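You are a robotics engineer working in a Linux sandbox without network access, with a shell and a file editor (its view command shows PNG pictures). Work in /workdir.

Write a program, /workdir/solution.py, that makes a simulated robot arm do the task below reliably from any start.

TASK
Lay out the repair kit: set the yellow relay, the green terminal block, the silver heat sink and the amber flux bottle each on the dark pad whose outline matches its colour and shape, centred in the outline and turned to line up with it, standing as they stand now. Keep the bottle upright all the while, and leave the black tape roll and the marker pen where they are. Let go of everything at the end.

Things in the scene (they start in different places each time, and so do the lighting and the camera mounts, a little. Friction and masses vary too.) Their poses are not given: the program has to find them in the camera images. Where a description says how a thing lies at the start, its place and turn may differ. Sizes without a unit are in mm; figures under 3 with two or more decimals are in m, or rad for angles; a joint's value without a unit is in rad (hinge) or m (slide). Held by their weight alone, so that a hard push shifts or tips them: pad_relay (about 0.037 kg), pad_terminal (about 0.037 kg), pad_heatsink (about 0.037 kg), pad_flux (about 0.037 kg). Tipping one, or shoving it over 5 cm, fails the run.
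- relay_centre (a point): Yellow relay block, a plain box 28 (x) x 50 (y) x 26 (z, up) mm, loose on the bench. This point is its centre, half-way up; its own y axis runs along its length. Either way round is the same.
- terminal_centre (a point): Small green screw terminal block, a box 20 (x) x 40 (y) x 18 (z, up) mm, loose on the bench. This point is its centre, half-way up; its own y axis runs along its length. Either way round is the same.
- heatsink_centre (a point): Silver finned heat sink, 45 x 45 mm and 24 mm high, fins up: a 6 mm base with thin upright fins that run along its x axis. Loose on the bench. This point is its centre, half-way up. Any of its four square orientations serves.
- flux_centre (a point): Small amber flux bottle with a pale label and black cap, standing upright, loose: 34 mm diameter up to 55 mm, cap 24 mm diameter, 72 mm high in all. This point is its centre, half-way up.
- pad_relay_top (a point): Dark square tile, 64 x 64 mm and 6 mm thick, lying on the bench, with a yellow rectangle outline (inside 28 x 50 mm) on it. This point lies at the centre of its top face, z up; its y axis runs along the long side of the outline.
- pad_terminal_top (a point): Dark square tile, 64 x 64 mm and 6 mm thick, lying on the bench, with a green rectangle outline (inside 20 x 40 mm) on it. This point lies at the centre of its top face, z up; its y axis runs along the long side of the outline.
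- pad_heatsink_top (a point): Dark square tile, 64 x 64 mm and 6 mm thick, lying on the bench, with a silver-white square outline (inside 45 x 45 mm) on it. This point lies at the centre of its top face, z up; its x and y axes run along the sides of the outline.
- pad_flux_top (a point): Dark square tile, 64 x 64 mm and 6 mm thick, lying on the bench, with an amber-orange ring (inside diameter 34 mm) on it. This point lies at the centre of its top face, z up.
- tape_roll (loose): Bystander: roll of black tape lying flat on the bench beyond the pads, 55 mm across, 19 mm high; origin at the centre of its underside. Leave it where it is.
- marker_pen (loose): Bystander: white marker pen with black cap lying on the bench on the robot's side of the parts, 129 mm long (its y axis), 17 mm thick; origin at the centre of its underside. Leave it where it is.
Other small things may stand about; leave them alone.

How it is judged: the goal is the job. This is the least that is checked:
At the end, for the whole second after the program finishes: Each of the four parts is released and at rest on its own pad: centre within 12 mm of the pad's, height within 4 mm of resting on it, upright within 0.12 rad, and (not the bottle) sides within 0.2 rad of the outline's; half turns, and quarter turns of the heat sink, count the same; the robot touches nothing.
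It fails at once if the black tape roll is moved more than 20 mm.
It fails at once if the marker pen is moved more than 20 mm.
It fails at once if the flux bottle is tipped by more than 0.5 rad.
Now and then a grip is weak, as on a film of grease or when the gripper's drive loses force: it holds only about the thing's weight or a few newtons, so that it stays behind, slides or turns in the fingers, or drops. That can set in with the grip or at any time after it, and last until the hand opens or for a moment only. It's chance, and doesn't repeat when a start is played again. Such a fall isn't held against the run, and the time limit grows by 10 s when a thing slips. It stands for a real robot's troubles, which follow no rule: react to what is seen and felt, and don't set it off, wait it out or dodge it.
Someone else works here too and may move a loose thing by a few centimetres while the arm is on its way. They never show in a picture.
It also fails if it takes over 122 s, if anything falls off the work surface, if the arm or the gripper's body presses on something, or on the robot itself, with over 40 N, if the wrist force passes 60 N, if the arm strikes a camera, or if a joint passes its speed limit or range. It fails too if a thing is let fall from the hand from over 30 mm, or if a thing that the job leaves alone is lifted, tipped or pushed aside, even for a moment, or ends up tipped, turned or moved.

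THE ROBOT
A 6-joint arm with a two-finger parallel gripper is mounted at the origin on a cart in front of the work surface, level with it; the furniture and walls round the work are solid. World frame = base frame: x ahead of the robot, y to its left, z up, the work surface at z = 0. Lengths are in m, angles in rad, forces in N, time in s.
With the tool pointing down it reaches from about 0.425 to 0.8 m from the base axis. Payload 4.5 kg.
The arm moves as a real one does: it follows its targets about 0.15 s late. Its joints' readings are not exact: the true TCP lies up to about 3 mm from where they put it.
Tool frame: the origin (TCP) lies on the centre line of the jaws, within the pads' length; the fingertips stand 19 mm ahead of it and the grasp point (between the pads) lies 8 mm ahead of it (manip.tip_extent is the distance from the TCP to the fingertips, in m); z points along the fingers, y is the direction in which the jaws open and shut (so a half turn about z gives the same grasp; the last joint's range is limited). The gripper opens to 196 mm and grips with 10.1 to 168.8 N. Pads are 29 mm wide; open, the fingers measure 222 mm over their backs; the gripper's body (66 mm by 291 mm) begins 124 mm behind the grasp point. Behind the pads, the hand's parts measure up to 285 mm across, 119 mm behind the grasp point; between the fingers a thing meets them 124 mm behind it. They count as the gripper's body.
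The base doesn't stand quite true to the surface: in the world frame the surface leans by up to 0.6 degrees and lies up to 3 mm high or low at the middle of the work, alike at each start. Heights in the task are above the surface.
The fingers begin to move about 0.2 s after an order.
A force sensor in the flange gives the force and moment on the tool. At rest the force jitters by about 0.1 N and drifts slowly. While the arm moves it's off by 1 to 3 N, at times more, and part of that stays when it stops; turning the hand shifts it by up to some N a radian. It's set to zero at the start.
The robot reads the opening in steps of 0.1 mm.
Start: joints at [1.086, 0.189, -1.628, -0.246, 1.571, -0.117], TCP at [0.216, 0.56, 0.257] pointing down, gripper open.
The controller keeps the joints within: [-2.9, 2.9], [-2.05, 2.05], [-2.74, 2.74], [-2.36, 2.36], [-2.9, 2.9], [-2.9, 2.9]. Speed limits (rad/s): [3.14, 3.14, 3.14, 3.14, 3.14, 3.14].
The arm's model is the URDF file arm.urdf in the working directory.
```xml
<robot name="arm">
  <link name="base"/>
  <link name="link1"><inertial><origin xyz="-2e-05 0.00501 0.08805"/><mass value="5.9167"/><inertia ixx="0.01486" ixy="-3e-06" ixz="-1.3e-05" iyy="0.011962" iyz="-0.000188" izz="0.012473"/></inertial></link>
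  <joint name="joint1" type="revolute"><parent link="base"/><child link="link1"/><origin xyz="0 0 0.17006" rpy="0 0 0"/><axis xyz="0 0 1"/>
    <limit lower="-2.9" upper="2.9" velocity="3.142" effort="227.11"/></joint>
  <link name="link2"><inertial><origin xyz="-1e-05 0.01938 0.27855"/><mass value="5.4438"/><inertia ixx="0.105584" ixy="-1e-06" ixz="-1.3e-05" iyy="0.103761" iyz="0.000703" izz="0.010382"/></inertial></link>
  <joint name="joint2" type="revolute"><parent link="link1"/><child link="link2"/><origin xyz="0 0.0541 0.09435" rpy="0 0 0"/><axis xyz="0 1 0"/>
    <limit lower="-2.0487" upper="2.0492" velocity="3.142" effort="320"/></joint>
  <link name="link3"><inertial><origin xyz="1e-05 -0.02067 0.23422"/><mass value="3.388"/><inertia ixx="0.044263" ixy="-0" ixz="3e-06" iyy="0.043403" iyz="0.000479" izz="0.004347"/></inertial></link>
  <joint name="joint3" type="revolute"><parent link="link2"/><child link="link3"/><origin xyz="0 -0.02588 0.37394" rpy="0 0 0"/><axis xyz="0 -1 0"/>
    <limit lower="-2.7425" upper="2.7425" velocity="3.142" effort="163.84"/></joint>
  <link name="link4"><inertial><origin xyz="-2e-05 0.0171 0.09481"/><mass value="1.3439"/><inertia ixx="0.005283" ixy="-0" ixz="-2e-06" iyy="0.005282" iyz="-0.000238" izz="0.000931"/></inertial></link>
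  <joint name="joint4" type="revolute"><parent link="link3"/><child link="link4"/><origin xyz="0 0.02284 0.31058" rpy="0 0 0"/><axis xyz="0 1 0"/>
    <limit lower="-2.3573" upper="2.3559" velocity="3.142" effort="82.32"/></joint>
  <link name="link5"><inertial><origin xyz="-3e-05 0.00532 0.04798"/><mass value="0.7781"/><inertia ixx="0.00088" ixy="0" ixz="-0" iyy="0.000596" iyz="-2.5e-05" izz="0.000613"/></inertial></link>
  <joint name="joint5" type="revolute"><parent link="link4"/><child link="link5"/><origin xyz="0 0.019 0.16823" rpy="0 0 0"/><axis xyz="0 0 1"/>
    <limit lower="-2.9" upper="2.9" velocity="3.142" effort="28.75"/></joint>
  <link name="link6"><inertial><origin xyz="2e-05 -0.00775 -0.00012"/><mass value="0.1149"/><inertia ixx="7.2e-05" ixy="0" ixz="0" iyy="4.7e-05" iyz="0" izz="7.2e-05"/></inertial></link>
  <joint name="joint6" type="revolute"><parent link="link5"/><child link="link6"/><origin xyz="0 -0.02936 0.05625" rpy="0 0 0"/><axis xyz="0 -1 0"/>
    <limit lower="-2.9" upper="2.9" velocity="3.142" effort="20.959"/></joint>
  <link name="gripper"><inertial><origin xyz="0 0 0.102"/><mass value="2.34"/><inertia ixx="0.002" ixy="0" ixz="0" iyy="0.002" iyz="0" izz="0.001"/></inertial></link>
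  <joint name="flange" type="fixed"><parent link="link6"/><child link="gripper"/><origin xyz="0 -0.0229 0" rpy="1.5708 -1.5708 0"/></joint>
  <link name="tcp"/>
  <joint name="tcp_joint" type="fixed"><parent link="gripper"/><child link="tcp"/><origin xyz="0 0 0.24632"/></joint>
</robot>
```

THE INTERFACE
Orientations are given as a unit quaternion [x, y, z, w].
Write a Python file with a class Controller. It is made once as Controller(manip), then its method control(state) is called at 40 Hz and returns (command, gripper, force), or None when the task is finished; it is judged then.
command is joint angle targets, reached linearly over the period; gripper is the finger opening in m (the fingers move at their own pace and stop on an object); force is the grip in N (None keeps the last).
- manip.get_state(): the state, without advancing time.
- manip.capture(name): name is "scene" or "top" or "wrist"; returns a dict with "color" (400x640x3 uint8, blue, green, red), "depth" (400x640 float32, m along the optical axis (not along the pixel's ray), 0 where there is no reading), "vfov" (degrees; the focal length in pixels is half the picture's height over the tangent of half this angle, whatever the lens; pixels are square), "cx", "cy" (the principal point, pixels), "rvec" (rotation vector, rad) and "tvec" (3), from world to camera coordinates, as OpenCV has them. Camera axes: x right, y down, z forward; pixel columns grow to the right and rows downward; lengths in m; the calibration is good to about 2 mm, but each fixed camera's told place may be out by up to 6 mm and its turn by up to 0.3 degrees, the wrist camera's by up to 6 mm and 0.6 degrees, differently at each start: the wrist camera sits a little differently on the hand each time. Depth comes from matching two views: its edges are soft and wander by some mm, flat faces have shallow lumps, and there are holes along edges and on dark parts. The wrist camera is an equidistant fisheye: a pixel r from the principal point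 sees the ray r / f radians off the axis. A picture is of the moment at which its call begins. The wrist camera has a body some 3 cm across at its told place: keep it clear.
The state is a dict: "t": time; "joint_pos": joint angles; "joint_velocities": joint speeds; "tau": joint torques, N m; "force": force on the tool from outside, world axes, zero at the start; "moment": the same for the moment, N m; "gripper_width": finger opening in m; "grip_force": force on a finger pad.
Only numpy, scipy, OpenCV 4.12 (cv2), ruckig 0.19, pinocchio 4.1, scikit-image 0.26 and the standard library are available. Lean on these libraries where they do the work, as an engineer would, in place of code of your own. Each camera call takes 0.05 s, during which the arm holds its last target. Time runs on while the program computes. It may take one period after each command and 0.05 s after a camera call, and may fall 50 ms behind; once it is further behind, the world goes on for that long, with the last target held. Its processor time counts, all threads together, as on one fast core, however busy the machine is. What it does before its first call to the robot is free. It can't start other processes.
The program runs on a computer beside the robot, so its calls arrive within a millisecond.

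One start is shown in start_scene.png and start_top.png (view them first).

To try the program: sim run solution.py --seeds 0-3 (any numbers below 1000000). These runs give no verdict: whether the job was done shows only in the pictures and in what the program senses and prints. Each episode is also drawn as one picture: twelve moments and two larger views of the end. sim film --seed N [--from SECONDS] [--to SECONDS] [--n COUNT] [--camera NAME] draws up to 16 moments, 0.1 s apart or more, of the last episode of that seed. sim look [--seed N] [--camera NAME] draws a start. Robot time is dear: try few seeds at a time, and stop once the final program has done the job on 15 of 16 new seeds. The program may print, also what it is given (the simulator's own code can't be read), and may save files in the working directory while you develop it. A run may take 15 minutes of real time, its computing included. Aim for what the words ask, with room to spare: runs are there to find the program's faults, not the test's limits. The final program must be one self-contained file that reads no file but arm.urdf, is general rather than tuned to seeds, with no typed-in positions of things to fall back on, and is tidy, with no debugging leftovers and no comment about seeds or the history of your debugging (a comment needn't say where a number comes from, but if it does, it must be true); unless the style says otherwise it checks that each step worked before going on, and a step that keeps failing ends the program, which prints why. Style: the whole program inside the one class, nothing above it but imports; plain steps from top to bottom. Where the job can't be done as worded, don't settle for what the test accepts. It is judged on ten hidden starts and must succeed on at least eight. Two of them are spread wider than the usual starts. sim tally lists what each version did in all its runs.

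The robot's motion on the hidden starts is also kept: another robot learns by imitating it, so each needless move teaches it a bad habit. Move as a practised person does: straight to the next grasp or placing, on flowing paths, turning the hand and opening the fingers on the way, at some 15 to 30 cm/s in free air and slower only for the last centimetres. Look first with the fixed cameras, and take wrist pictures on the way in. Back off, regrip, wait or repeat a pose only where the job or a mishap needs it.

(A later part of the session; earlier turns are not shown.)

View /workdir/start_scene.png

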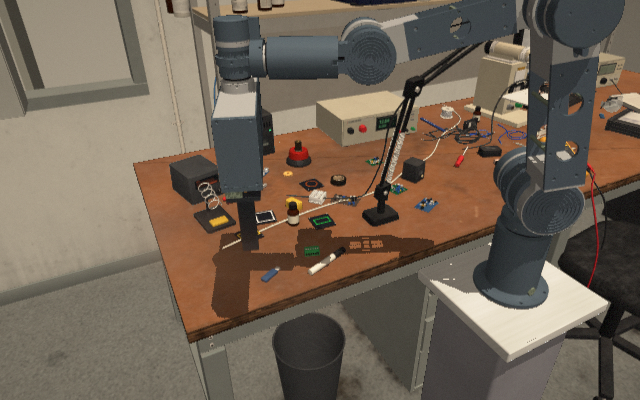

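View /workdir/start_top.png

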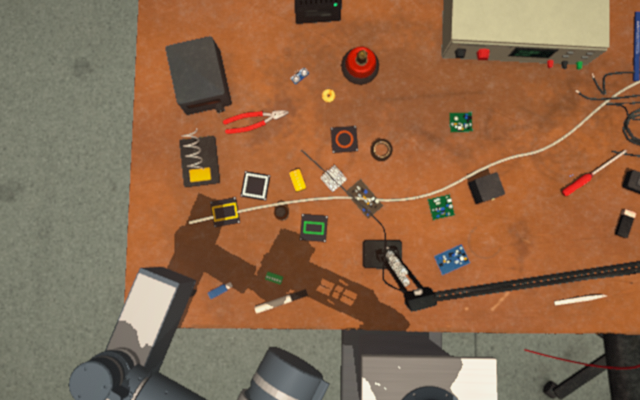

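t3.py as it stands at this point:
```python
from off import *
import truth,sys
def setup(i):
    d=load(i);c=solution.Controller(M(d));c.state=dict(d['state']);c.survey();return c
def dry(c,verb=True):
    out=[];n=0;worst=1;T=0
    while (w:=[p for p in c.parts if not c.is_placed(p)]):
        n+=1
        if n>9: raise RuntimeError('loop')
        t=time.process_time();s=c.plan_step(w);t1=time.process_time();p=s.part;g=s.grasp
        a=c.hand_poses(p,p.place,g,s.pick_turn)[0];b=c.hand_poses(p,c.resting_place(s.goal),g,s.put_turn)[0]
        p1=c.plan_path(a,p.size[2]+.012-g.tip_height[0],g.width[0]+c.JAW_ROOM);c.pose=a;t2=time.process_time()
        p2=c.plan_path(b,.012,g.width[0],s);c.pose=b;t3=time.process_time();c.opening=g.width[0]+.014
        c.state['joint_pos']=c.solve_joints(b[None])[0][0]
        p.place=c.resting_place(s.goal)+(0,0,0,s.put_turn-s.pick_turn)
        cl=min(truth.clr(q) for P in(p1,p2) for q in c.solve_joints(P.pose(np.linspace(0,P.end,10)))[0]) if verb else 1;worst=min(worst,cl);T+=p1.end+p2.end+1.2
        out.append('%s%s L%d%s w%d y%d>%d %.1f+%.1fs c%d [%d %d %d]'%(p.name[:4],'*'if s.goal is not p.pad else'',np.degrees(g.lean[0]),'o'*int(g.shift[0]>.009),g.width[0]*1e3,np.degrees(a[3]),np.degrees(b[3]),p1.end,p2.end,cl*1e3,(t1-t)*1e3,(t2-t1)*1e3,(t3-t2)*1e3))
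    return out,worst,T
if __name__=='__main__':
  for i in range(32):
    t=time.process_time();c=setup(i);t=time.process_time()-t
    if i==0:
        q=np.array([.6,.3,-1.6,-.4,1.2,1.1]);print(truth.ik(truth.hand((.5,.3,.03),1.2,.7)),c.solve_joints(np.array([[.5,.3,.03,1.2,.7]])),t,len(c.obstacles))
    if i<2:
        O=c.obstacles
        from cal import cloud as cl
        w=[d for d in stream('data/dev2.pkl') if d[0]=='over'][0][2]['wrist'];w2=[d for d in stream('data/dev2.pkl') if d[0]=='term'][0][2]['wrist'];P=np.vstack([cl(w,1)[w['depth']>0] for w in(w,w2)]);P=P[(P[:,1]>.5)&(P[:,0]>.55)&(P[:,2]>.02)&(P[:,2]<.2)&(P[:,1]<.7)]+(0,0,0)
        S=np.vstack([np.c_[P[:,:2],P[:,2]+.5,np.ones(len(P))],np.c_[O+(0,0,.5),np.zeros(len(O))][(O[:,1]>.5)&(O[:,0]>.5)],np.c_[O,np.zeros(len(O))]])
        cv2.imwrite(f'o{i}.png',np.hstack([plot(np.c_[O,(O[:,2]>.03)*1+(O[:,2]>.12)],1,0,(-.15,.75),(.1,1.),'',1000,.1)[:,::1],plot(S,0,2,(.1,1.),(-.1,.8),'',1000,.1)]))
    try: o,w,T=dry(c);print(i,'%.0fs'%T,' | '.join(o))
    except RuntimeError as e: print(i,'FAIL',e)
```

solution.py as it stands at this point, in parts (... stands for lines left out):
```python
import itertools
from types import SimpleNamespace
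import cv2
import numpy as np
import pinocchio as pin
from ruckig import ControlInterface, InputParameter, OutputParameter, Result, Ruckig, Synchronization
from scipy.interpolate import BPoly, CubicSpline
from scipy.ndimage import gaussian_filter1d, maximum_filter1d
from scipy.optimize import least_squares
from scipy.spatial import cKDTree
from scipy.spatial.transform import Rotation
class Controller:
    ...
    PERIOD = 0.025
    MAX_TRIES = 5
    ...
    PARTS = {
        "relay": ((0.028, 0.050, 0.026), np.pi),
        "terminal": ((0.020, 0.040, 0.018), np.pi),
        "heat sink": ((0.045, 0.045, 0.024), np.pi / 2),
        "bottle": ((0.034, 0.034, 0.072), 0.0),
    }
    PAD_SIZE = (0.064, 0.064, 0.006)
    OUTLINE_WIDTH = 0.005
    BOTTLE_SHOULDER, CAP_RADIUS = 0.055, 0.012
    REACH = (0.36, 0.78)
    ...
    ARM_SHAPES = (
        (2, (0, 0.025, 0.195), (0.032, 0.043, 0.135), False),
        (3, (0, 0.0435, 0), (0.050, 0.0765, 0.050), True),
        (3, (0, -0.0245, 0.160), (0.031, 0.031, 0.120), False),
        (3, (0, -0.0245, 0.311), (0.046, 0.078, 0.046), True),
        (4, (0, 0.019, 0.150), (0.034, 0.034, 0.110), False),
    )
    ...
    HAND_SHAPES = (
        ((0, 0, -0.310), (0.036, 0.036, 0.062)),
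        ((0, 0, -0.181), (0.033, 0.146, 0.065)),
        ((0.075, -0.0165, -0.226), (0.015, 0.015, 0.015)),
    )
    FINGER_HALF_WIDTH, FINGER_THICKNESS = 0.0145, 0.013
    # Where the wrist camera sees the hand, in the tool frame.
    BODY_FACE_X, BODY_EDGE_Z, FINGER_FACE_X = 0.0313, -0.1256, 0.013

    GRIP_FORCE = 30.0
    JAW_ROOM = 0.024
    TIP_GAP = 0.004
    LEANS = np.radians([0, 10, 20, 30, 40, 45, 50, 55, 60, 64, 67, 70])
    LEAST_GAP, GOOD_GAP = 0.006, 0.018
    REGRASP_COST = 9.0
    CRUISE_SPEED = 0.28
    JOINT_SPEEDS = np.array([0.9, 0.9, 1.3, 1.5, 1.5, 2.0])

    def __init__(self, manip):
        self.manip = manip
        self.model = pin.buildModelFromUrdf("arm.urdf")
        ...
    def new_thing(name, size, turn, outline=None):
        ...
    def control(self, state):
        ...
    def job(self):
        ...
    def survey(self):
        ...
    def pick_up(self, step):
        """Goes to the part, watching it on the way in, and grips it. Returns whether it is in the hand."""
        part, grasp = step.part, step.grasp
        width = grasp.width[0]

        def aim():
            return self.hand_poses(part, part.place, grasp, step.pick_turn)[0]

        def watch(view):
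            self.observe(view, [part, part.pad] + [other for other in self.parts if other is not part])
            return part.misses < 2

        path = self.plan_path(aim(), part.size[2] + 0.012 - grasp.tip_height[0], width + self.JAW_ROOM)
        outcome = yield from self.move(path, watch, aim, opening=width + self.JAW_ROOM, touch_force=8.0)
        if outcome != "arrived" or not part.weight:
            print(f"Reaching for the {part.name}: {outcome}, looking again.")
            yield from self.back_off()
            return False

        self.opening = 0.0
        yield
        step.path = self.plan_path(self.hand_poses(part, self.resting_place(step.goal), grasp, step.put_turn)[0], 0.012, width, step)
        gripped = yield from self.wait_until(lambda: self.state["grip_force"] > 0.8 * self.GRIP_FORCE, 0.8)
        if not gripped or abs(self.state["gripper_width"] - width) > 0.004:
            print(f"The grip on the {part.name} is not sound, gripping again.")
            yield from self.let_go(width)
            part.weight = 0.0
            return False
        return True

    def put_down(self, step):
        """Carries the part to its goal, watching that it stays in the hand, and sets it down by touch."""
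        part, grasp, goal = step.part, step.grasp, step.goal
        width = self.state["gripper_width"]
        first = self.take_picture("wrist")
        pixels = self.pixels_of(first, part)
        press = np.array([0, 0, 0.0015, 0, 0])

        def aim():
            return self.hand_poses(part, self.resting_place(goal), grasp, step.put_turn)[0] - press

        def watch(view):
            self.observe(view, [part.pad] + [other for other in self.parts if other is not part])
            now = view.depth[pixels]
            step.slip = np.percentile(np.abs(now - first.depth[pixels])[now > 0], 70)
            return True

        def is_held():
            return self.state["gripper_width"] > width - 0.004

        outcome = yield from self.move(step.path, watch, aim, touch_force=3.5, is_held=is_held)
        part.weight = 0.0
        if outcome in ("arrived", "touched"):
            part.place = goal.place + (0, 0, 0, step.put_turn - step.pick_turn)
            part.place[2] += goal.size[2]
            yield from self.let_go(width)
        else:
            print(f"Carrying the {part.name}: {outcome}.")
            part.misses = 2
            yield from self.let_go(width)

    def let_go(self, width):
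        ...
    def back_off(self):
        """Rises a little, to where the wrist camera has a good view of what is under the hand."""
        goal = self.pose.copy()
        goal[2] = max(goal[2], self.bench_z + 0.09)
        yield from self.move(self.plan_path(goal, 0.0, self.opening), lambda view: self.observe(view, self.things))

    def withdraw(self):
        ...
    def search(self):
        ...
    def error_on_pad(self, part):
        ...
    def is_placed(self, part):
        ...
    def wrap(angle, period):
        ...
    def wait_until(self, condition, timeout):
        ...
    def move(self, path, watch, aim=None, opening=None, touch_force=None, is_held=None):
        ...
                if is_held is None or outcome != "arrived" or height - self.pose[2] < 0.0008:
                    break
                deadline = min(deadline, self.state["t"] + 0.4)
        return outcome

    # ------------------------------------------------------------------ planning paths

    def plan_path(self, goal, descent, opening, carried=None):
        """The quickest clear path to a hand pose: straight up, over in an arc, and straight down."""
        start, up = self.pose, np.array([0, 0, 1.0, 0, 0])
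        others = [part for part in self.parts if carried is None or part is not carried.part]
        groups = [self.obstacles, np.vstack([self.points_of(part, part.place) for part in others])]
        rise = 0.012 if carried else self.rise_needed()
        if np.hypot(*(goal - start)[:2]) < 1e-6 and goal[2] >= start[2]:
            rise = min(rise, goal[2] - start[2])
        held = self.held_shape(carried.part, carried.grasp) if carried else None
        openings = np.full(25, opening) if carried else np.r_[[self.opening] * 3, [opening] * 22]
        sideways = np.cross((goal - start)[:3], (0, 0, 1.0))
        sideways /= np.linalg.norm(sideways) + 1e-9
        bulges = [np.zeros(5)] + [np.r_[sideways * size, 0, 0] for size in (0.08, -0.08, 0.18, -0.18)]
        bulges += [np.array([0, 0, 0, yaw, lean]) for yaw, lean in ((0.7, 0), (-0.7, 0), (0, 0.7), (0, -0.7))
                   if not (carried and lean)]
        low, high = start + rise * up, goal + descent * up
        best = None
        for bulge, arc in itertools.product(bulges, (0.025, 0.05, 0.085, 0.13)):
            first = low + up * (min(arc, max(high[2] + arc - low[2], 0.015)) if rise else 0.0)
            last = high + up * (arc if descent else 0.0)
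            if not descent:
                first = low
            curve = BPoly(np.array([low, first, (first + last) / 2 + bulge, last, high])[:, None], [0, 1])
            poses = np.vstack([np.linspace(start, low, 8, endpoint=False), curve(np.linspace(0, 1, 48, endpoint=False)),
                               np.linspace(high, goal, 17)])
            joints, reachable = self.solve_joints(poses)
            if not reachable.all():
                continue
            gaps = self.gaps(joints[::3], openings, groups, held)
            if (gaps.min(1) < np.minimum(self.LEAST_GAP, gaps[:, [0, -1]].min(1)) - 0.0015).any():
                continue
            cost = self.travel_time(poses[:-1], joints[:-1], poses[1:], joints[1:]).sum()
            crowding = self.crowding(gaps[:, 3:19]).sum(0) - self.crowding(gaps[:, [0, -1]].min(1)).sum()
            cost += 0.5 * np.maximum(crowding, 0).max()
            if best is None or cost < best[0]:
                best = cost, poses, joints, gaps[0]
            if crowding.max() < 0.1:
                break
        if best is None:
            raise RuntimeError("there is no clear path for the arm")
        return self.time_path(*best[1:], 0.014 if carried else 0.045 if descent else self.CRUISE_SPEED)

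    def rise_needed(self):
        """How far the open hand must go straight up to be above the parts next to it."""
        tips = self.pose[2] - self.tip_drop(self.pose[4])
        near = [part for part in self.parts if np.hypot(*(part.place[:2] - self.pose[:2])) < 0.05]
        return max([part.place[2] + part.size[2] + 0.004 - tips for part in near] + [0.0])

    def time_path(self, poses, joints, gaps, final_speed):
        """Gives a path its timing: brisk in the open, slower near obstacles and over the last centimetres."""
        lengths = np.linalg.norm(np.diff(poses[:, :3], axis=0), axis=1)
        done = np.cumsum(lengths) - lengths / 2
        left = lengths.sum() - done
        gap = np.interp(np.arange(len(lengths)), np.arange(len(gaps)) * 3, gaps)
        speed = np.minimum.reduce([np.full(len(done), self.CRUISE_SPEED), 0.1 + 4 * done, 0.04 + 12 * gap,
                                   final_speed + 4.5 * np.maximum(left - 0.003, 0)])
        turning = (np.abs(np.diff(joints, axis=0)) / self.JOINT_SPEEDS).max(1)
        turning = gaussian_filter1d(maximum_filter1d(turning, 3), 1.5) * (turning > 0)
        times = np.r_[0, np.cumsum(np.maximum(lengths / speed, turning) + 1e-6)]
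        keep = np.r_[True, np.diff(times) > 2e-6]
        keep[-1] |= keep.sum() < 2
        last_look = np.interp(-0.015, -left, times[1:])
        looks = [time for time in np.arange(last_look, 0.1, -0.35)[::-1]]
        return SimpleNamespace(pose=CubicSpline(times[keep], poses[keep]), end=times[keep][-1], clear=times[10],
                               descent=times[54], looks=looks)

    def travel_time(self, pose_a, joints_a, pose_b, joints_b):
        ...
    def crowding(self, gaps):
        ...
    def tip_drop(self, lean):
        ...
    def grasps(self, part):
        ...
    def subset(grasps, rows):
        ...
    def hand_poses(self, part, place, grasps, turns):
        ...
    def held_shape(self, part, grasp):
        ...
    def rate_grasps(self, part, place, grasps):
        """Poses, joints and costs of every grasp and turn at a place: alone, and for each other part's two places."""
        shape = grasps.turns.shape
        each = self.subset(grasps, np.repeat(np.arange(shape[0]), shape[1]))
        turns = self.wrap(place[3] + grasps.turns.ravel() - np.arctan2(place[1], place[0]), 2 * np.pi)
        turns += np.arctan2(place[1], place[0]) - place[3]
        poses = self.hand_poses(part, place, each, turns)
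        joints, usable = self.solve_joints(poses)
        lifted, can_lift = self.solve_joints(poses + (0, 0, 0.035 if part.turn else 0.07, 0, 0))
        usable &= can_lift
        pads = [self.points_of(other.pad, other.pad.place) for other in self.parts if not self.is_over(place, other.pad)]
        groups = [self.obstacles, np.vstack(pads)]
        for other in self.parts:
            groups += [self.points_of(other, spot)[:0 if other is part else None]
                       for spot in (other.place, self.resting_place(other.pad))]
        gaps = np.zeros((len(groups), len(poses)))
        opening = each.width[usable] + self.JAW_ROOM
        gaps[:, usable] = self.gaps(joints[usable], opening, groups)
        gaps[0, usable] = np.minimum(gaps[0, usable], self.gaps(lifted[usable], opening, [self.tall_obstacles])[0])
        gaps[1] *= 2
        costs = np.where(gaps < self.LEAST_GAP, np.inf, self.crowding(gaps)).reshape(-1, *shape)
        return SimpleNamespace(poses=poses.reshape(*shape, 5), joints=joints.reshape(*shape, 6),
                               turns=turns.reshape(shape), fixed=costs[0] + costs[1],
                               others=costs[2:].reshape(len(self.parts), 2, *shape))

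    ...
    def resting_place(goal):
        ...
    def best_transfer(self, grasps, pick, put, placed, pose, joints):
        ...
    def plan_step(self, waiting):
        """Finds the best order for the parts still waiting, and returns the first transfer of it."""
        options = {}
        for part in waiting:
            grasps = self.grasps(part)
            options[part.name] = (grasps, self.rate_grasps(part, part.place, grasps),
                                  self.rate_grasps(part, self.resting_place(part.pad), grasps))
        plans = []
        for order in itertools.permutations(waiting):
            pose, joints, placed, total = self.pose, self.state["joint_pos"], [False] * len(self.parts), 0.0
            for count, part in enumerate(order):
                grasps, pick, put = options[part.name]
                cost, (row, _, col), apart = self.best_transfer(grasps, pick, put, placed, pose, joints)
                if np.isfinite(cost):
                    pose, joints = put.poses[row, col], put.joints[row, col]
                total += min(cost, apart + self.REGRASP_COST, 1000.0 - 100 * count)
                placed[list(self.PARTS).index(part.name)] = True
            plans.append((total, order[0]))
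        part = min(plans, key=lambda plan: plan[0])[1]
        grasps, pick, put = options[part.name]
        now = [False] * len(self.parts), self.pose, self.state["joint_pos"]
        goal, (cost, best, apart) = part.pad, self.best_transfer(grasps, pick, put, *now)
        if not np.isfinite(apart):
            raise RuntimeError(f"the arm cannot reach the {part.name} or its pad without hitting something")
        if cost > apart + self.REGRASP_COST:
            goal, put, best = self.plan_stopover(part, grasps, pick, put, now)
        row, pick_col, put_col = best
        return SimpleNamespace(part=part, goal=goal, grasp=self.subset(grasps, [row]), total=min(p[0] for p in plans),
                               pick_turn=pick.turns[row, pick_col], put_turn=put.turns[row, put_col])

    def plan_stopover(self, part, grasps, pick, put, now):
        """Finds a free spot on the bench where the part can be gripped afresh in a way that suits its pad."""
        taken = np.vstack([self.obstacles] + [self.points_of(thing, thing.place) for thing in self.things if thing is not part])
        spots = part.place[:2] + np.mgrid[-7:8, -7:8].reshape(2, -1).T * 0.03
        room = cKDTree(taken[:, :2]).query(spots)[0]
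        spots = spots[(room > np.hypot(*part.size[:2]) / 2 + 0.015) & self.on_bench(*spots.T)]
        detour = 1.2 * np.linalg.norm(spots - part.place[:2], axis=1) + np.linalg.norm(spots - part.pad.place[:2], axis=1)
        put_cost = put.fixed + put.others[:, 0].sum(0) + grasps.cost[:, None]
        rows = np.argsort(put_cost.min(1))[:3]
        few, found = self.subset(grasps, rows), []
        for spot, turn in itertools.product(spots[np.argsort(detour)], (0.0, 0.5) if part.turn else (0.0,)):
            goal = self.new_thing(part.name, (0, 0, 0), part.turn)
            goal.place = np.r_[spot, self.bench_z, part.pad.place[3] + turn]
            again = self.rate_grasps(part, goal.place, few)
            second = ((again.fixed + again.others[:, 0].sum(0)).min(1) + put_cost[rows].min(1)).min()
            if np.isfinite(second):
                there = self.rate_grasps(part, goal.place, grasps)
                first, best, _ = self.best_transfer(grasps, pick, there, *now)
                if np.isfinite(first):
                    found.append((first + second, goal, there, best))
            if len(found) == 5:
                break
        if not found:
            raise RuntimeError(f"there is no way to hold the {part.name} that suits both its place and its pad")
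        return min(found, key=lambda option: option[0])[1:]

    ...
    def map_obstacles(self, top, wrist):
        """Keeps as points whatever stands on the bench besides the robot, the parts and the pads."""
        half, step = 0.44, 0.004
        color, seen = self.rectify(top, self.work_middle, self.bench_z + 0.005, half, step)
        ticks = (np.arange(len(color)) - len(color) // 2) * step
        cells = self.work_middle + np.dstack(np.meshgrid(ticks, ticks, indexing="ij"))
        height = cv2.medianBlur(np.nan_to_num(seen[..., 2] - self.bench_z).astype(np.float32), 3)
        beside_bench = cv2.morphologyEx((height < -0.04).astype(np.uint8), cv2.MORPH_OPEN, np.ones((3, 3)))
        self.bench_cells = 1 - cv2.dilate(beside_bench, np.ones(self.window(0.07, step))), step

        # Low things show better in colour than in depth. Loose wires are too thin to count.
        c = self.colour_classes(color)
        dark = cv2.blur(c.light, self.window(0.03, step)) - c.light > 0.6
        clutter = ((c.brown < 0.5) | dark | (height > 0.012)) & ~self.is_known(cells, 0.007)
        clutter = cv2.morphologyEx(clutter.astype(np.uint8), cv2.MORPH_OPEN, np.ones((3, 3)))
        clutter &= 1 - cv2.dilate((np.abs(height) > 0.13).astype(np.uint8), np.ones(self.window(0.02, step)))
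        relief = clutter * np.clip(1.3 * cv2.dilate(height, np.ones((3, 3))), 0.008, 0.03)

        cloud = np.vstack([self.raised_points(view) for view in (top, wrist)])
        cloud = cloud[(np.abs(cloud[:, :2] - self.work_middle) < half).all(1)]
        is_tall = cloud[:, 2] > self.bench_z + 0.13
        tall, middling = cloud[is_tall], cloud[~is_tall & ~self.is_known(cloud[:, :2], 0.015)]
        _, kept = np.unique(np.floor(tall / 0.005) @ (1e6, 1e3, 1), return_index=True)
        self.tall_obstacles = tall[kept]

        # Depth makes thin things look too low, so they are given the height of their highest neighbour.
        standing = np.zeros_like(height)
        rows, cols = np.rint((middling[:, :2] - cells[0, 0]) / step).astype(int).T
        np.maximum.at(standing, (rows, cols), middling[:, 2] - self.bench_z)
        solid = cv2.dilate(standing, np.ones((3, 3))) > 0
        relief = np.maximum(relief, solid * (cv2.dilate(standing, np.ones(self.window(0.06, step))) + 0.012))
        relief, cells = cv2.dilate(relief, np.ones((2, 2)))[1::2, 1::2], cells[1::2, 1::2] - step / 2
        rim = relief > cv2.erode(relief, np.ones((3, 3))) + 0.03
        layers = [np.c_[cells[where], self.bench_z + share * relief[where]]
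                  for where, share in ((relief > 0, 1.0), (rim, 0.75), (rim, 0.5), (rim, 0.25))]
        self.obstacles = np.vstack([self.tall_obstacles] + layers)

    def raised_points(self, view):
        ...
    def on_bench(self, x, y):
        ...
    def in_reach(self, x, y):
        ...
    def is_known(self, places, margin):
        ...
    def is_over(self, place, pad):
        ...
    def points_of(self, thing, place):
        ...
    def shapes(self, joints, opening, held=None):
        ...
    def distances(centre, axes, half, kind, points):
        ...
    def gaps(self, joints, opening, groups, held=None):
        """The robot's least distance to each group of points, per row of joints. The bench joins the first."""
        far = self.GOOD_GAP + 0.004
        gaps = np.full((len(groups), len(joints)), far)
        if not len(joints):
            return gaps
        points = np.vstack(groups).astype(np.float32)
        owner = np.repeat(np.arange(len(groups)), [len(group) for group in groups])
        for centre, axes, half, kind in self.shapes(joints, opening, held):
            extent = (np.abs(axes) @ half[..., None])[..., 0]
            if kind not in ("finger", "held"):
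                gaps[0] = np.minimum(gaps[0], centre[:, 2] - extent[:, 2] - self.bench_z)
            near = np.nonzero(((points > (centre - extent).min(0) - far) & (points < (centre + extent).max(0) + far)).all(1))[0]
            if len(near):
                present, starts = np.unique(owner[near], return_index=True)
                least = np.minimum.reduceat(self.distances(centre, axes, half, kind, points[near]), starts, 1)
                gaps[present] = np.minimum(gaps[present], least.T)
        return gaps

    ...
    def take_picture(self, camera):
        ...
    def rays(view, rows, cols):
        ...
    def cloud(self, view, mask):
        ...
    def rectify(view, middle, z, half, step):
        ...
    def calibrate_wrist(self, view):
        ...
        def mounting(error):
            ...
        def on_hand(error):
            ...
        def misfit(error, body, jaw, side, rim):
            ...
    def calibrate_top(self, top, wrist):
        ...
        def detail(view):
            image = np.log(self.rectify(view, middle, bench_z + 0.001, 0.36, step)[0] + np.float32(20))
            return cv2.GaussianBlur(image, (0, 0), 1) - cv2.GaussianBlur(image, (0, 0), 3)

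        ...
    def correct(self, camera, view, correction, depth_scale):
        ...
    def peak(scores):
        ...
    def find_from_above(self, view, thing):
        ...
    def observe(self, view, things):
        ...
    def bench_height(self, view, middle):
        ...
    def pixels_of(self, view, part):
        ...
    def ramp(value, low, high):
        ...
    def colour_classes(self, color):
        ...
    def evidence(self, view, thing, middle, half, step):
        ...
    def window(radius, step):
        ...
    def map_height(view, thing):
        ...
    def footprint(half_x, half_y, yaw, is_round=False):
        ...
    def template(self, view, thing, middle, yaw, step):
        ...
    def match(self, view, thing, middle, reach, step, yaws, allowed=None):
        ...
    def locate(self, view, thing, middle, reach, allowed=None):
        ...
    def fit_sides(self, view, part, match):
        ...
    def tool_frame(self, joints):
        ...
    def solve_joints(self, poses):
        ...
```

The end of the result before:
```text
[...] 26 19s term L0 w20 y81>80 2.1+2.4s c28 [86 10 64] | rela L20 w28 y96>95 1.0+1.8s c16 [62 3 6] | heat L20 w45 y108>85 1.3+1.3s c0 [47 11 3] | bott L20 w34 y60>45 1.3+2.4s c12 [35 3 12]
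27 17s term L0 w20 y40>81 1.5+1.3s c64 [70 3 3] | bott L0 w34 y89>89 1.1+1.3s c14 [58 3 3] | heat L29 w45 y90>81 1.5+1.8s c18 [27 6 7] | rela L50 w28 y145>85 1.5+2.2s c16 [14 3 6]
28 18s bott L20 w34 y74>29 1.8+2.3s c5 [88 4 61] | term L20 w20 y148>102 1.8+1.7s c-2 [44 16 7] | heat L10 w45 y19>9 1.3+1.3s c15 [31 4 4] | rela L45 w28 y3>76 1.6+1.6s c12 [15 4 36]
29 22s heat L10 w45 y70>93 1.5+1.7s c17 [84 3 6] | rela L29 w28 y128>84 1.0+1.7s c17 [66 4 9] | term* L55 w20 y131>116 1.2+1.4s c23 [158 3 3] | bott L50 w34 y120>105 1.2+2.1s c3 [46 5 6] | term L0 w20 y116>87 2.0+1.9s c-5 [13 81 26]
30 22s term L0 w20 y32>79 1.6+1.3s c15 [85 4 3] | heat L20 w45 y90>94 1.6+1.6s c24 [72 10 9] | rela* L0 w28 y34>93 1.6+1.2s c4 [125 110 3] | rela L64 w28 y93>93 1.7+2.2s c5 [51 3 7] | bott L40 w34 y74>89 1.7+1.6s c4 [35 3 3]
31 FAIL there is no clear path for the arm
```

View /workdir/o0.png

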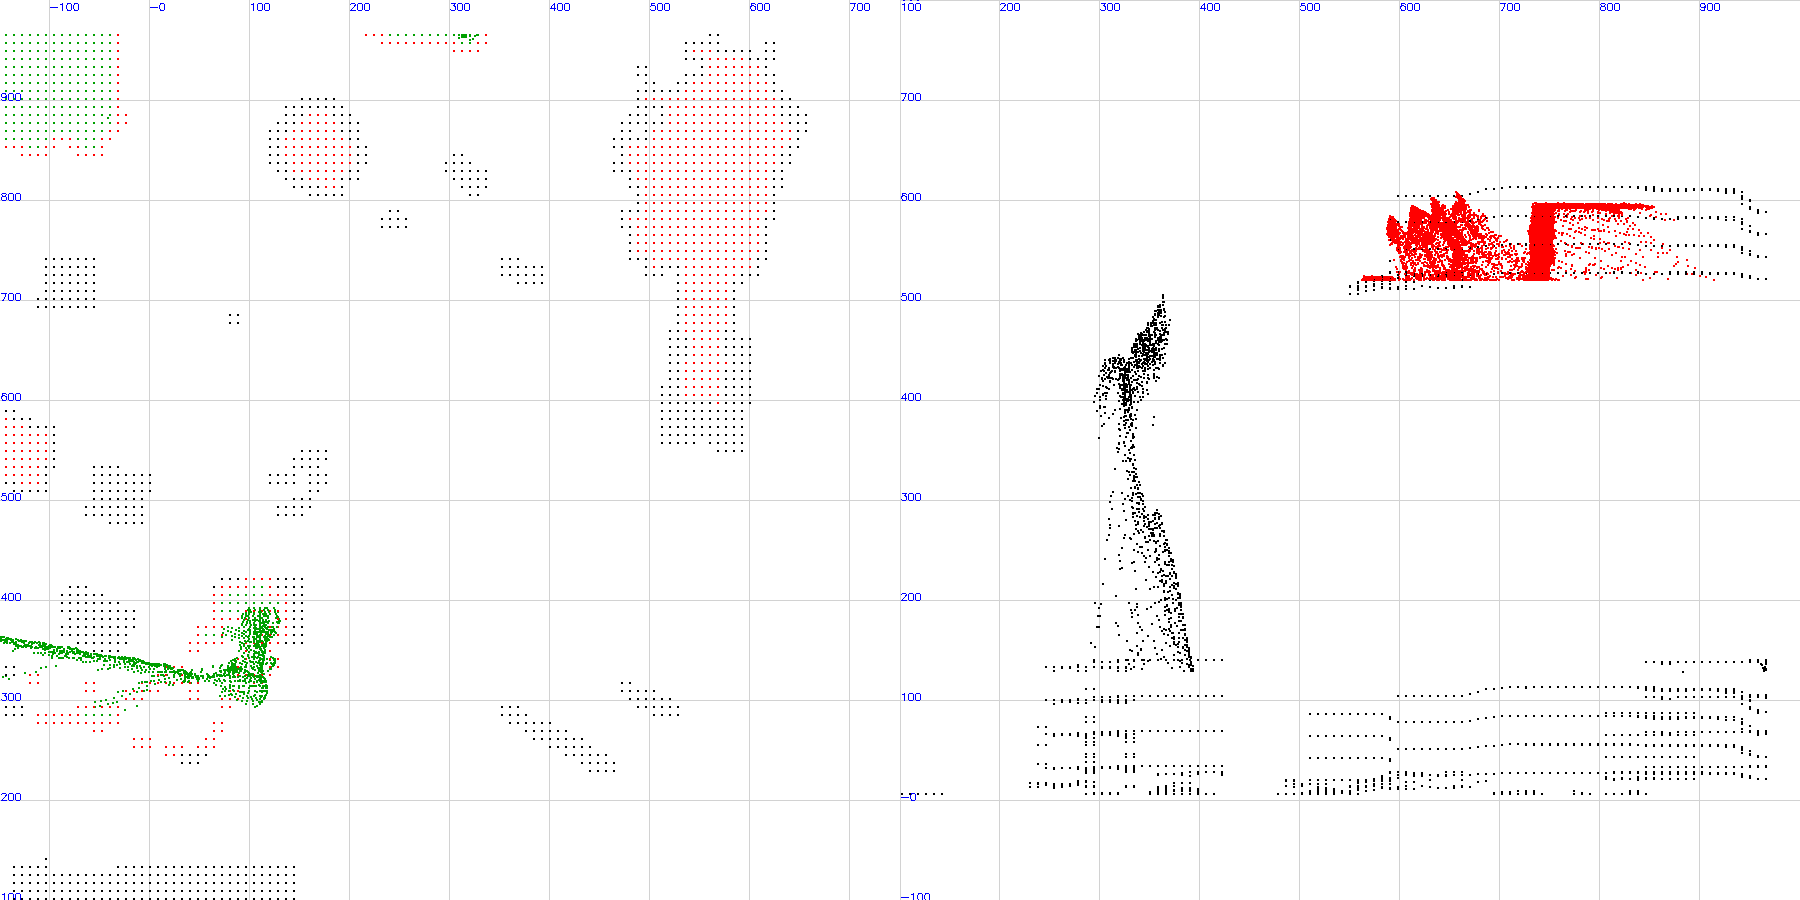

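```bash
cd /workdir; export OMP_NUM_THREADS=1 OPENBLAS_NUM_THREADS=1; python3 - <<'E'
s=open('solution.py').read()
a=s.index("    def plan_path");b=s.index("    def rise_needed")
s=s[:a]+'''    def plan_path(self, start, goal, rise, descent, opening, carried=None):
        """A clear path between hand poses: straight up, over in an arc, and straight down. None if there is none.

        The arc is a Bezier curve whose three inner points are nudged for as long as that pays.
        """
        up = np.eye(5)[2]
        low, high = start + rise * up, goal + descent * up
        last = high + up * (0.035 if descent else 0.0)
        first = low + up * (np.clip(last[2] - low[2], 0.02, 0.05) if rise else 0.0)
        inner = np.array([first, (first + last) / 2, last])
        steps = np.diag([0.03, 0.03, 0.02, 0.25, 0.2])[:4 if carried else 5]
        nudges = [np.outer(points, step) for step in np.vstack([steps, -steps]) if step[2] >= 0
                  for points in ((1, 1, 0), (0, 2, 0), (0, 1, 1))]
        others = [part for part in self.parts if not carried or part is not carried.part]
        groups = [self.low_obstacles, self.tall_obstacles, np.vstack([self.points_of(part, part.place) for part in others])]
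        held = self.held_shape(carried.part, carried.grasp) if carried else None

        def arcs(options, count):
            points = np.array([[low, *option, high] for option in options])
            return BPoly(points.transpose(1, 0, 2)[:, None], [0, 1])(np.linspace(0, 1, count))

        def costs(options):
            poses = arcs(options, 27)
            joints, reachable = self.solve_joints(poses.reshape(-1, 5))
            crowding = self.crowding(self.gaps(joints, opening, groups, held)).sum(0) + 20 * ~reachable
            joints, crowding = joints.reshape(27, -1, 6), crowding.reshape(27, -1)[2:-2]
            time = self.travel_time(poses[:-1], joints[:-1], poses[1:], joints[1:]).sum(0)
            return time + crowding.mean(0) + 0.2 * crowding.max(0), crowding.max(0)

        (cost,), (crowding,) = costs([inner])
        for _ in range(8):
            if crowding < 0.1:
                break
            new_costs, new_crowding = costs(inner + nudges)
            best = new_costs.argmin()
            if new_costs[best] > cost - 0.04:
                break
            inner, cost, crowding = inner + nudges[best], new_costs[best], new_crowding[best]

        poses = np.vstack([np.linspace(start, low, 8, endpoint=False), arcs([inner], 65)[:-1, 0], np.linspace(high, goal, 17)])
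        joints, reachable = self.solve_joints(poses)
        gaps = self.gaps(joints[8:], opening, groups, held)
        if not reachable[8:].all() or (gaps.min(1) < np.minimum(self.LEAST_GAP, gaps[:, 0]) - 0.002).any():
            return None
        return self.time_path(poses, joints, np.pad(gaps[1], (8, 0), "edge"),
                              0.014 if carried else 0.045 if descent else self.CRUISE_SPEED)

    def path_to_part(self, step):
        goal = self.hand_poses(step.part, step.part.place, step.grasp, step.pick_turn)[0]
        descent = step.part.size[2] + 0.01 - step.grasp.tip_height[0]
        return self.plan_path(self.pose, goal, self.rise_needed(), descent, step.grasp.width[0] + self.JAW_ROOM)

    def path_to_goal(self, step, start):
        goal = self.hand_poses(step.part, self.resting_place(step.goal), step.grasp, step.put_turn)[0]
        return self.plan_path(start, goal - np.eye(5)[2] * self.PRESS, 0.012, 0.012, step.grasp.width[0], step)

'''+s[b:]
s=s.replace('''        gap = np.interp(np.arange(len(lengths)), np.arange(len(gaps)) * 3, gaps)
''','').replace("0.04 + 12 * gap,","0.04 + 12 * gaps[1:],").replace("descent=times[54]","descent=times[-19]").replace("clear=times[10]","clear=times[11]")
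s=s.replace("part.size[2] + 0.004 - tips","part.size[2] + 0.006 - tips")
s=s.replace("    TIP_GAP = 0.004\n","    TIP_GAP = 0.004\n    PRESS = 0.0015\n")
s=s.replace('''        groups = [self.obstacles, np.vstack(pads)]
''','''        groups = [self.low_obstacles, self.tall_obstacles, np.vstack(pads)]
''').replace('''        gaps[0, usable] = np.minimum(gaps[0, usable], self.gaps(lifted[usable], opening, [self.tall_obstacles])[0])
        gaps[1] *= 2
''','''        gaps[:2, usable] = np.minimum(gaps[:2, usable], self.gaps(lifted[usable], opening, groups[:2]))
        gaps[2] *= 2
''').replace("fixed=costs[0] + costs[1]","fixed=costs[:3].sum(0)").replace("others=costs[2:]","others=costs[3:]")
s=s.replace("np.vstack([self.obstacles] + [","np.vstack([self.low_obstacles] + [")
s=s.replace("        self.obstacles = np.vstack([self.tall_obstacles] + layers)","        self.low_obstacles = np.vstack(layers)")
s=s.replace('''The bench joins the first."""
        far = self.GOOD_GAP + 0.004''','''

        The bench counts with the first group. The second holds the tall things, whose corners
        the depth pictures round off.
        """
        far = self.GOOD_GAP + self.ROUNDING''').replace("joints. \n","joints.\n")
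s=s.replace('''least.T)
        return gaps''','''least.T)
        gaps[1] -= self.ROUNDING
        return gaps''').replace("    REGRASP_COST =","    ROUNDING = 0.003\n    REGRASP_COST =")
s=s.replace("solid = cv2.dilate(standing, np.ones((3, 3))) > 0","solid = cv2.dilate(standing, np.ones((5, 5))) > 0")
s=s.replace('''        dark = cv2.blur(c.light, self.window(0.03, step)) - c.light > 0.6
        clutter = ((c.brown < 0.5) | dark | (height > 0.012)) & ~self.is_known(cells, 0.007)
''','''        dark = (cv2.blur(c.light, self.window(0.03, step)) - c.light > 0.55).astype(np.uint8)
        dark = cv2.dilate(cv2.erode(dark, np.ones((2, 2))), np.ones((4, 4))) > 0
        clutter = ((c.brown < 0.5) | dark | (height > 0.012)) & ~self.is_known(cells, 0.007)
''')
s=s.replace("bench_z + 0.001, 0.36","bench_z + 0.005, 0.36")
# plan_step: check both paths, strike out transfers that have none
a=s.index("        part = min(plans, key=");b=s.index("    def plan_stopover")
s=s[:a]+'''        for part in {part.name: part for _, part in sorted(plans, key=lambda plan: plan[0])}.values():
            step = self.plan_transfer(part, *options[part.name])
            if step:
                return step
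        raise RuntimeError("the arm cannot move the " + " or the ".join(options) + " without hitting something")

    def plan_transfer(self, part, grasps, pick, put):
        """The cheapest transfer of a part for which there are clear paths: to its pad, or else to a stopover."""
        now = [False] * len(self.parts), self.pose, self.state["joint_pos"]
        for _ in range(6):
            cost, best, apart = self.best_transfer(grasps, pick, put, *now)
            if not np.isfinite(apart):
                return None
            goal, there = part.pad, put
            if cost > apart + self.REGRASP_COST:
                goal, there, best = self.plan_stopover(part, grasps, pick, put, now)
                if not goal:
                    return None
            row, pick_col, put_col = best
            step = SimpleNamespace(part=part, goal=goal, grasp=self.subset(grasps, [row]),
                                   pick_turn=pick.turns[row, pick_col], put_turn=there.turns[row, put_col])
            step.path = self.path_to_part(step)
            if step.path and self.path_to_goal(step, pick.poses[row, pick_col]):
                return step
            pick.fixed[row, pick_col] = np.inf
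        return None

'''+s[b:]
s=s.replace('''        if not found:
            raise RuntimeError(f"there is no way to hold the {part.name} that suits both its place and its pad")
        return min(found, key=lambda option: option[0])[1:]''','''        return min(found, key=lambda option: option[0], default=(None,) * 4)[1:]''')
s=s.replace('''        path = self.plan_path(aim(), part.size[2] + 0.012 - grasp.tip_height[0], width + self.JAW_ROOM)
        outcome = yield from self.move(path,''','''        outcome = yield from self.move(step.path,''')
s=s.replace('''self.plan_path(self.hand_poses(part, self.resting_place(step.goal), grasp, step.put_turn)[0], 0.012, width, step)''','self.path_to_goal(step, self.pose)')
s=s.replace("if not gripped or abs(","if not step.path or not gripped or abs(")
s=s.replace("np.array([0, 0, 0.0015, 0, 0])","np.eye(5)[2] * self.PRESS")
s=s.replace("self.plan_path(goal, 0.0, self.opening), lambda","self.plan_path(self.pose, goal, 0.0, 0.0, self.opening), lambda")
open('solution.py','w').write(s)
s=open('t3.py').read()
s=s.replace("c.plan_path(a,p.size[2]+.012-g.tip_height[0],g.width[0]+c.JAW_ROOM)","s.path").replace("c.plan_path(b,.012,g.width[0],s)","c.path_to_goal(s,a)").replace("O=c.obstacles","O=np.vstack([c.low_obstacles,c.tall_obstacles])").replace("len(c.obstacles)","len(c.low_obstacles)")
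s=s.replace("cl=min(truth.clr(q) for P in(p1,p2) for q in c.solve_joints(P.pose(np.linspace(0,P.end,10)))[0]) if verb else 1;","""qs=np.vstack([c.solve_joints(P.pose(np.linspace(0,P.end,25)))[0] for P in(p1,p2)]);tc=np.array([truth.clr(q) for q in qs]) if verb else np.ones(1);cl=tc.min()
        if cl<.018: ERR.append((cl,cl-c.gaps(qs[[tc.argmin()]],.05,[c.low_obstacles,c.tall_obstacles])[1,0]))
        """).replace("def setup","ERR=[];SH=[]\ndef setup").replace("c.survey();","c.survey();v=c.take_picture('top');SH.append(v.pose[:2,3]-pose(d['top'])[:2,3]);").replace("c%d [%d %d %d]'","c%d [%d]'").replace(",(t2-t1)*1e3,(t3-t2)*1e3","")
s+="  E=np.array(ERR)*1e3;print('shift',np.mean(SH,0),'truth',np.sort(E[:,0])[:10],'truth-perceived',E[:,1].mean(),np.sort(E[:,1])[:8])\n"
open('t3.py','w').write(s)
E
python3 t3.py
```

View /workdir/o1.png

```text
[ 0.6052  0.8275 -1.1775  0.1749  1.2015 -0.4775] (array([[ 0.6052,  0.8275, -1.1775,  0.1749,  1.2015, -0.4775]]), array([ True])) 0.340117019 3894
0 17s heat L50 w45 y46>96 1.6+2.3s c22 [134] | bott L40 w34 y75>90 1.7+1.4s c21 [109] | rela L29 w28 y49>101 1.5+1.5s c33 [62] | term L10 w20 y92>94 1.0+1.3s c60 [38]
1 18s heat L10 w45 y95>90 1.6+1.9s c17 [134] | term L20 w20 y112>87 1.5+1.4s c12 [170] | rela L40 w50 y96>12 1.0+2.1s c16 [87] | bott L55 w34 y29>74 1.4+2.0s c16 [63]
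2 17s term L29 w20 y14>76 1.6+2.1s c36 [122] | bott L40 w34 y29>-15 1.7+1.8s c10 [101] | rela L29 w28 y43>77 1.4+1.5s c14 [64] | heat L40 w45 y76>79 1.1+1.5s c13 [34]
3 16s bott L10 w34 y60>59 1.5+1.4s c56 [106] | term L29 w20 y82>80 1.5+1.4s c23 [98] | heat L40 w45 y119>90 1.1+1.9s c21 [52] | rela L10 w28 y113>92 1.2+1.3s c15 [47]
4 17s term L29 w20 y0>80 1.7+1.5s c17 [119] | bott L29 w34 y89>120 1.4+1.9s c28 [102] | rela L20 w50 y104>167 1.2+1.6s c16 [90] | heat L55 w45 y151>89 1.1+2.3s c25 [65]
5 17s bott L29 w34 y90>104 1.6+2.0s c33 [103] | rela L20 w28 y77>80 1.3+1.7s c33 [74] | term L20 w20 y63>80 1.0+1.3s c71 [59] | heat L45 w45 y62>88 1.6+2.2s c9 [60]
6 18s heat L40 w45 y43>100 1.7+2.3s c13 [127] | bott L20 w34 y90>119 1.6+1.6s c13 [93] | rela L29 w28 y123>86 1.4+1.7s c15 [59] | term L29 w40 y38>-4 1.0+1.7s c5 [55]
7 19s heat L0 w45 y60>78 1.6+2.0s c16 [115] | term L67o w20 y120>87 1.7+2.2s c15 [217] | bott L45 w34 y59>90 1.6+1.3s c16 [70] | rela L20 w28 y93>90 1.5+1.9s c35 [57]
8 19s rela L10 w28 y142>97 1.9+1.3s c35 [108] | heat L59 w45 y95>83 1.5+2.4s c13 [90] | bott L45 w34 y59>120 1.9+2.1s c13 [103] | term L40 w20 y25>86 1.7+1.3s c21 [58]
9 23s rela L10 w28 y95>97 1.8+1.6s c24 [102] | heat* L20 w45 y62>77 1.3+1.1s c26 [150] | heat L55o w45 y77>77 1.5+1.8s c13 [106] | bott L45 w34 y45>90 1.9+1.9s c13 [110] | term L20 w20 y123>102 2.1+2.0s c16 [83]
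10 17s heat L0 w45 y61>85 1.6+1.4s c15 [104] | rela L20 w28 y52>80 1.1+1.4s c15 [89] | term L45 w20 y-13>99 1.3+1.9s c11 [103] | bott L40 w34 y90>104 1.7+2.2s c20 [65]
11 17s rela L29 w28 y33>77 1.8+1.6s c30 [123] | bott L50 w34 y90>105 1.3+1.8s c17 [94] | heat L20 w45 y105>89 1.7+1.4s c17 [44] | term L0 w20 y151>77 1.3+1.5s c34 [42]
12 FAIL the arm cannot move the heat sink without hitting something
13 18s bott L29 w34 y59>59 1.8+2.3s c11 [144] | heat L29 w45 y69>-6 1.6+1.8s c12 [92] | term L29 w20 y18>87 1.1+1.5s c33 [56] | rela L40 w28 y36>103 1.2+1.8s c20 [33]
14 17s rela L10 w28 y77>100 1.7+1.8s c30 [110] | heat L0 w45 y72>77 1.1+1.3s c20 [92] | bott L20 w34 y44>44 1.5+2.0s c13 [75] | term L40 w20 y120>100 1.6+1.4s c14 [74]
15 17s term L20 w40 y68>10 1.8+1.9s c10 [112] | heat L20 w45 y39>91 1.2+1.5s c5 [84] | bott L10 w34 y74>90 1.3+1.3s c74 [60] | rela L20 w28 y133>80 1.4+1.8s c15 [41]
16 23s bott L40 w34 y74>135 2.2+2.0s c34 [120] | heat L20 w45 y133>95 1.6+1.7s c14 [113] | rela* L0 w28 y155>113 1.5+1.3s c22 [237] | rela L29 w28 y113>85 1.0+1.9s c21 [58] | term L55 w20 y147>99 1.7+2.3s c20 [62]
17 22s term L40 w20 y151>93 1.7+2.2s c21 [130] | bott L29 w34 y75>105 1.2+1.5s c21 [104] | rela* L40 w50 y96>24 1.5+1.4s c12 [254] | heat L20 w45 y22>93 1.1+1.5s c12 [61] | rela L64 w28 y114>86 1.6+2.0s c17 [93]
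18 24s heat L29 w45 y107>96 2.1+1.8s c22 [120] | bott L29 w34 y74>119 1.4+1.8s c16 [80] | rela L10 w28 y162>77 1.4+1.7s c30 [55] | term* L0 w20 y-1>-58 1.2+1.3s c39 [119] | term L64 w20 y121>92 2.2+2.5s c13 [109]
19 18s term L20 w20 y128>91 1.6+1.6s c42 [113] | rela L20 w50 y75>-13 1.1+1.9s c13 [93] | bott L0 w34 y0>-14 1.5+1.7s c14 [69] | heat L29 w45 y61>88 1.7+1.7s c10 [44]
20 18s term L10 w20 y-10>105 1.6+2.1s c7 [157] | heat L29 w45 y20>83 1.4+1.6s c7 [121] | bott L29 w34 y74>105 1.5+1.6s c15 [77] | rela L59 w28 y130>90 1.7+1.9s c16 [48]
21 19s term L64 w20 y129>78 1.8+2.3s c11 [140] | rela L45 w28 y30>77 1.6+1.6s c11 [142] | heat L20 w45 y136>184 1.9+1.7s c11 [97] | bott L0 w34 y180>165 1.8+1.8s c10 [82]
22 18s term L0 w20 y121>99 1.6+1.5s c37 [115] | rela L29 w50 y118>4 1.8+2.2s c35 [92] | heat L20 w45 y57>77 1.3+1.6s c35 [72] | bott L20 w34 y44>29 1.3+1.6s c11 [56]
23 18s bott L10 w34 y74>104 1.7+1.8s c19 [110] | heat L29 w45 y88>85 1.5+1.8s c25 [93] | rela L40 w50 y49>-11 1.7+1.4s c9 [63] | term L40 w20 y41>82 1.1+2.3s c10 [58]
24 20s rela L59o w28 y81>90 1.6+2.6s c16 [290] | bott L40 w34 y60>74 1.9+1.6s c15 [106] | heat L20 w45 y90>87 1.9+1.7s c15 [43] | term L0 w40 y113>168 1.6+2.1s c15 [205]
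25 18s heat L40 w45 y21>101 1.8+2.3s c28 [227] | rela L20 w28 y25>86 1.3+1.5s c25 [135] | term L50 w20 y104>97 1.0+2.0s c9 [114] | bott L20 w34 y75>74 1.4+1.6s c9 [91]
26 19s term L10 w20 y81>80 2.1+2.4s c11 [434] | rela L20 w28 y96>95 1.1+1.9s c17 [111] | heat L29 w45 y108>85 1.2+1.5s c17 [90] | bott L20 w34 y60>30 1.4+2.2s c17 [114]
27 18s term L0 w20 y40>81 1.6+1.3s c65 [120] | bott L10 w34 y90>104 1.2+1.4s c49 [98] | heat L29 w45 y90>81 1.6+1.9s c18 [78] | rela L50 w28 y145>85 1.5+2.1s c16 [52]
28 19s bott L20 w34 y75>30 1.9+2.2s c16 [181] | term L20 w20 y148>102 2.0+1.7s c16 [151] | heat L10 w45 y18>8 1.3+1.4s c17 [55] | rela L45 w28 y3>76 1.7+1.7s c12 [63]
29 22s heat L10 w45 y69>93 1.6+1.7s c19 [114] | rela L29 w28 y128>84 1.1+1.5s c19 [110] | term* L55 w20 y131>116 1.2+1.4s c25 [262] | bott L55 w34 y119>105 1.2+2.1s c12 [117] | term L0 w20 y116>87 2.0+2.0s c9 [121]
30 23s term L0 w20 y32>79 1.7+1.4s c16 [118] | heat L20 w45 y90>94 1.5+1.4s c25 [135] | rela* L0 w28 y34>93 1.6+1.4s c17 [249] | rela L64o w28 y93>93 1.8+2.3s c10 [189] | bott L40 w34 y74>89 1.9+1.6s c9 [105]
31 19s term L10 w20 y74>79 1.8+1.8s c17 [125] | bott L40 w34 y104>104 1.3+1.9s c14 [98] | rela L10 w28 y149>88 1.7+1.9s c13 [181] | heat L40 w45 y122>103 1.2+2.1s c28 [46]
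shift [-0.0004 -0.0018] truth [5.0262 5.8409 7.5127 7.5134 9.0918 9.2626 9.2626 9.2733 9.5104 9.5555] truth-perceived -1.990199791151197 [-8.7168 -6.8797 -6.3502 -6.3416 -5.8496 -5.3824 -5.2582 -5.1167]
```

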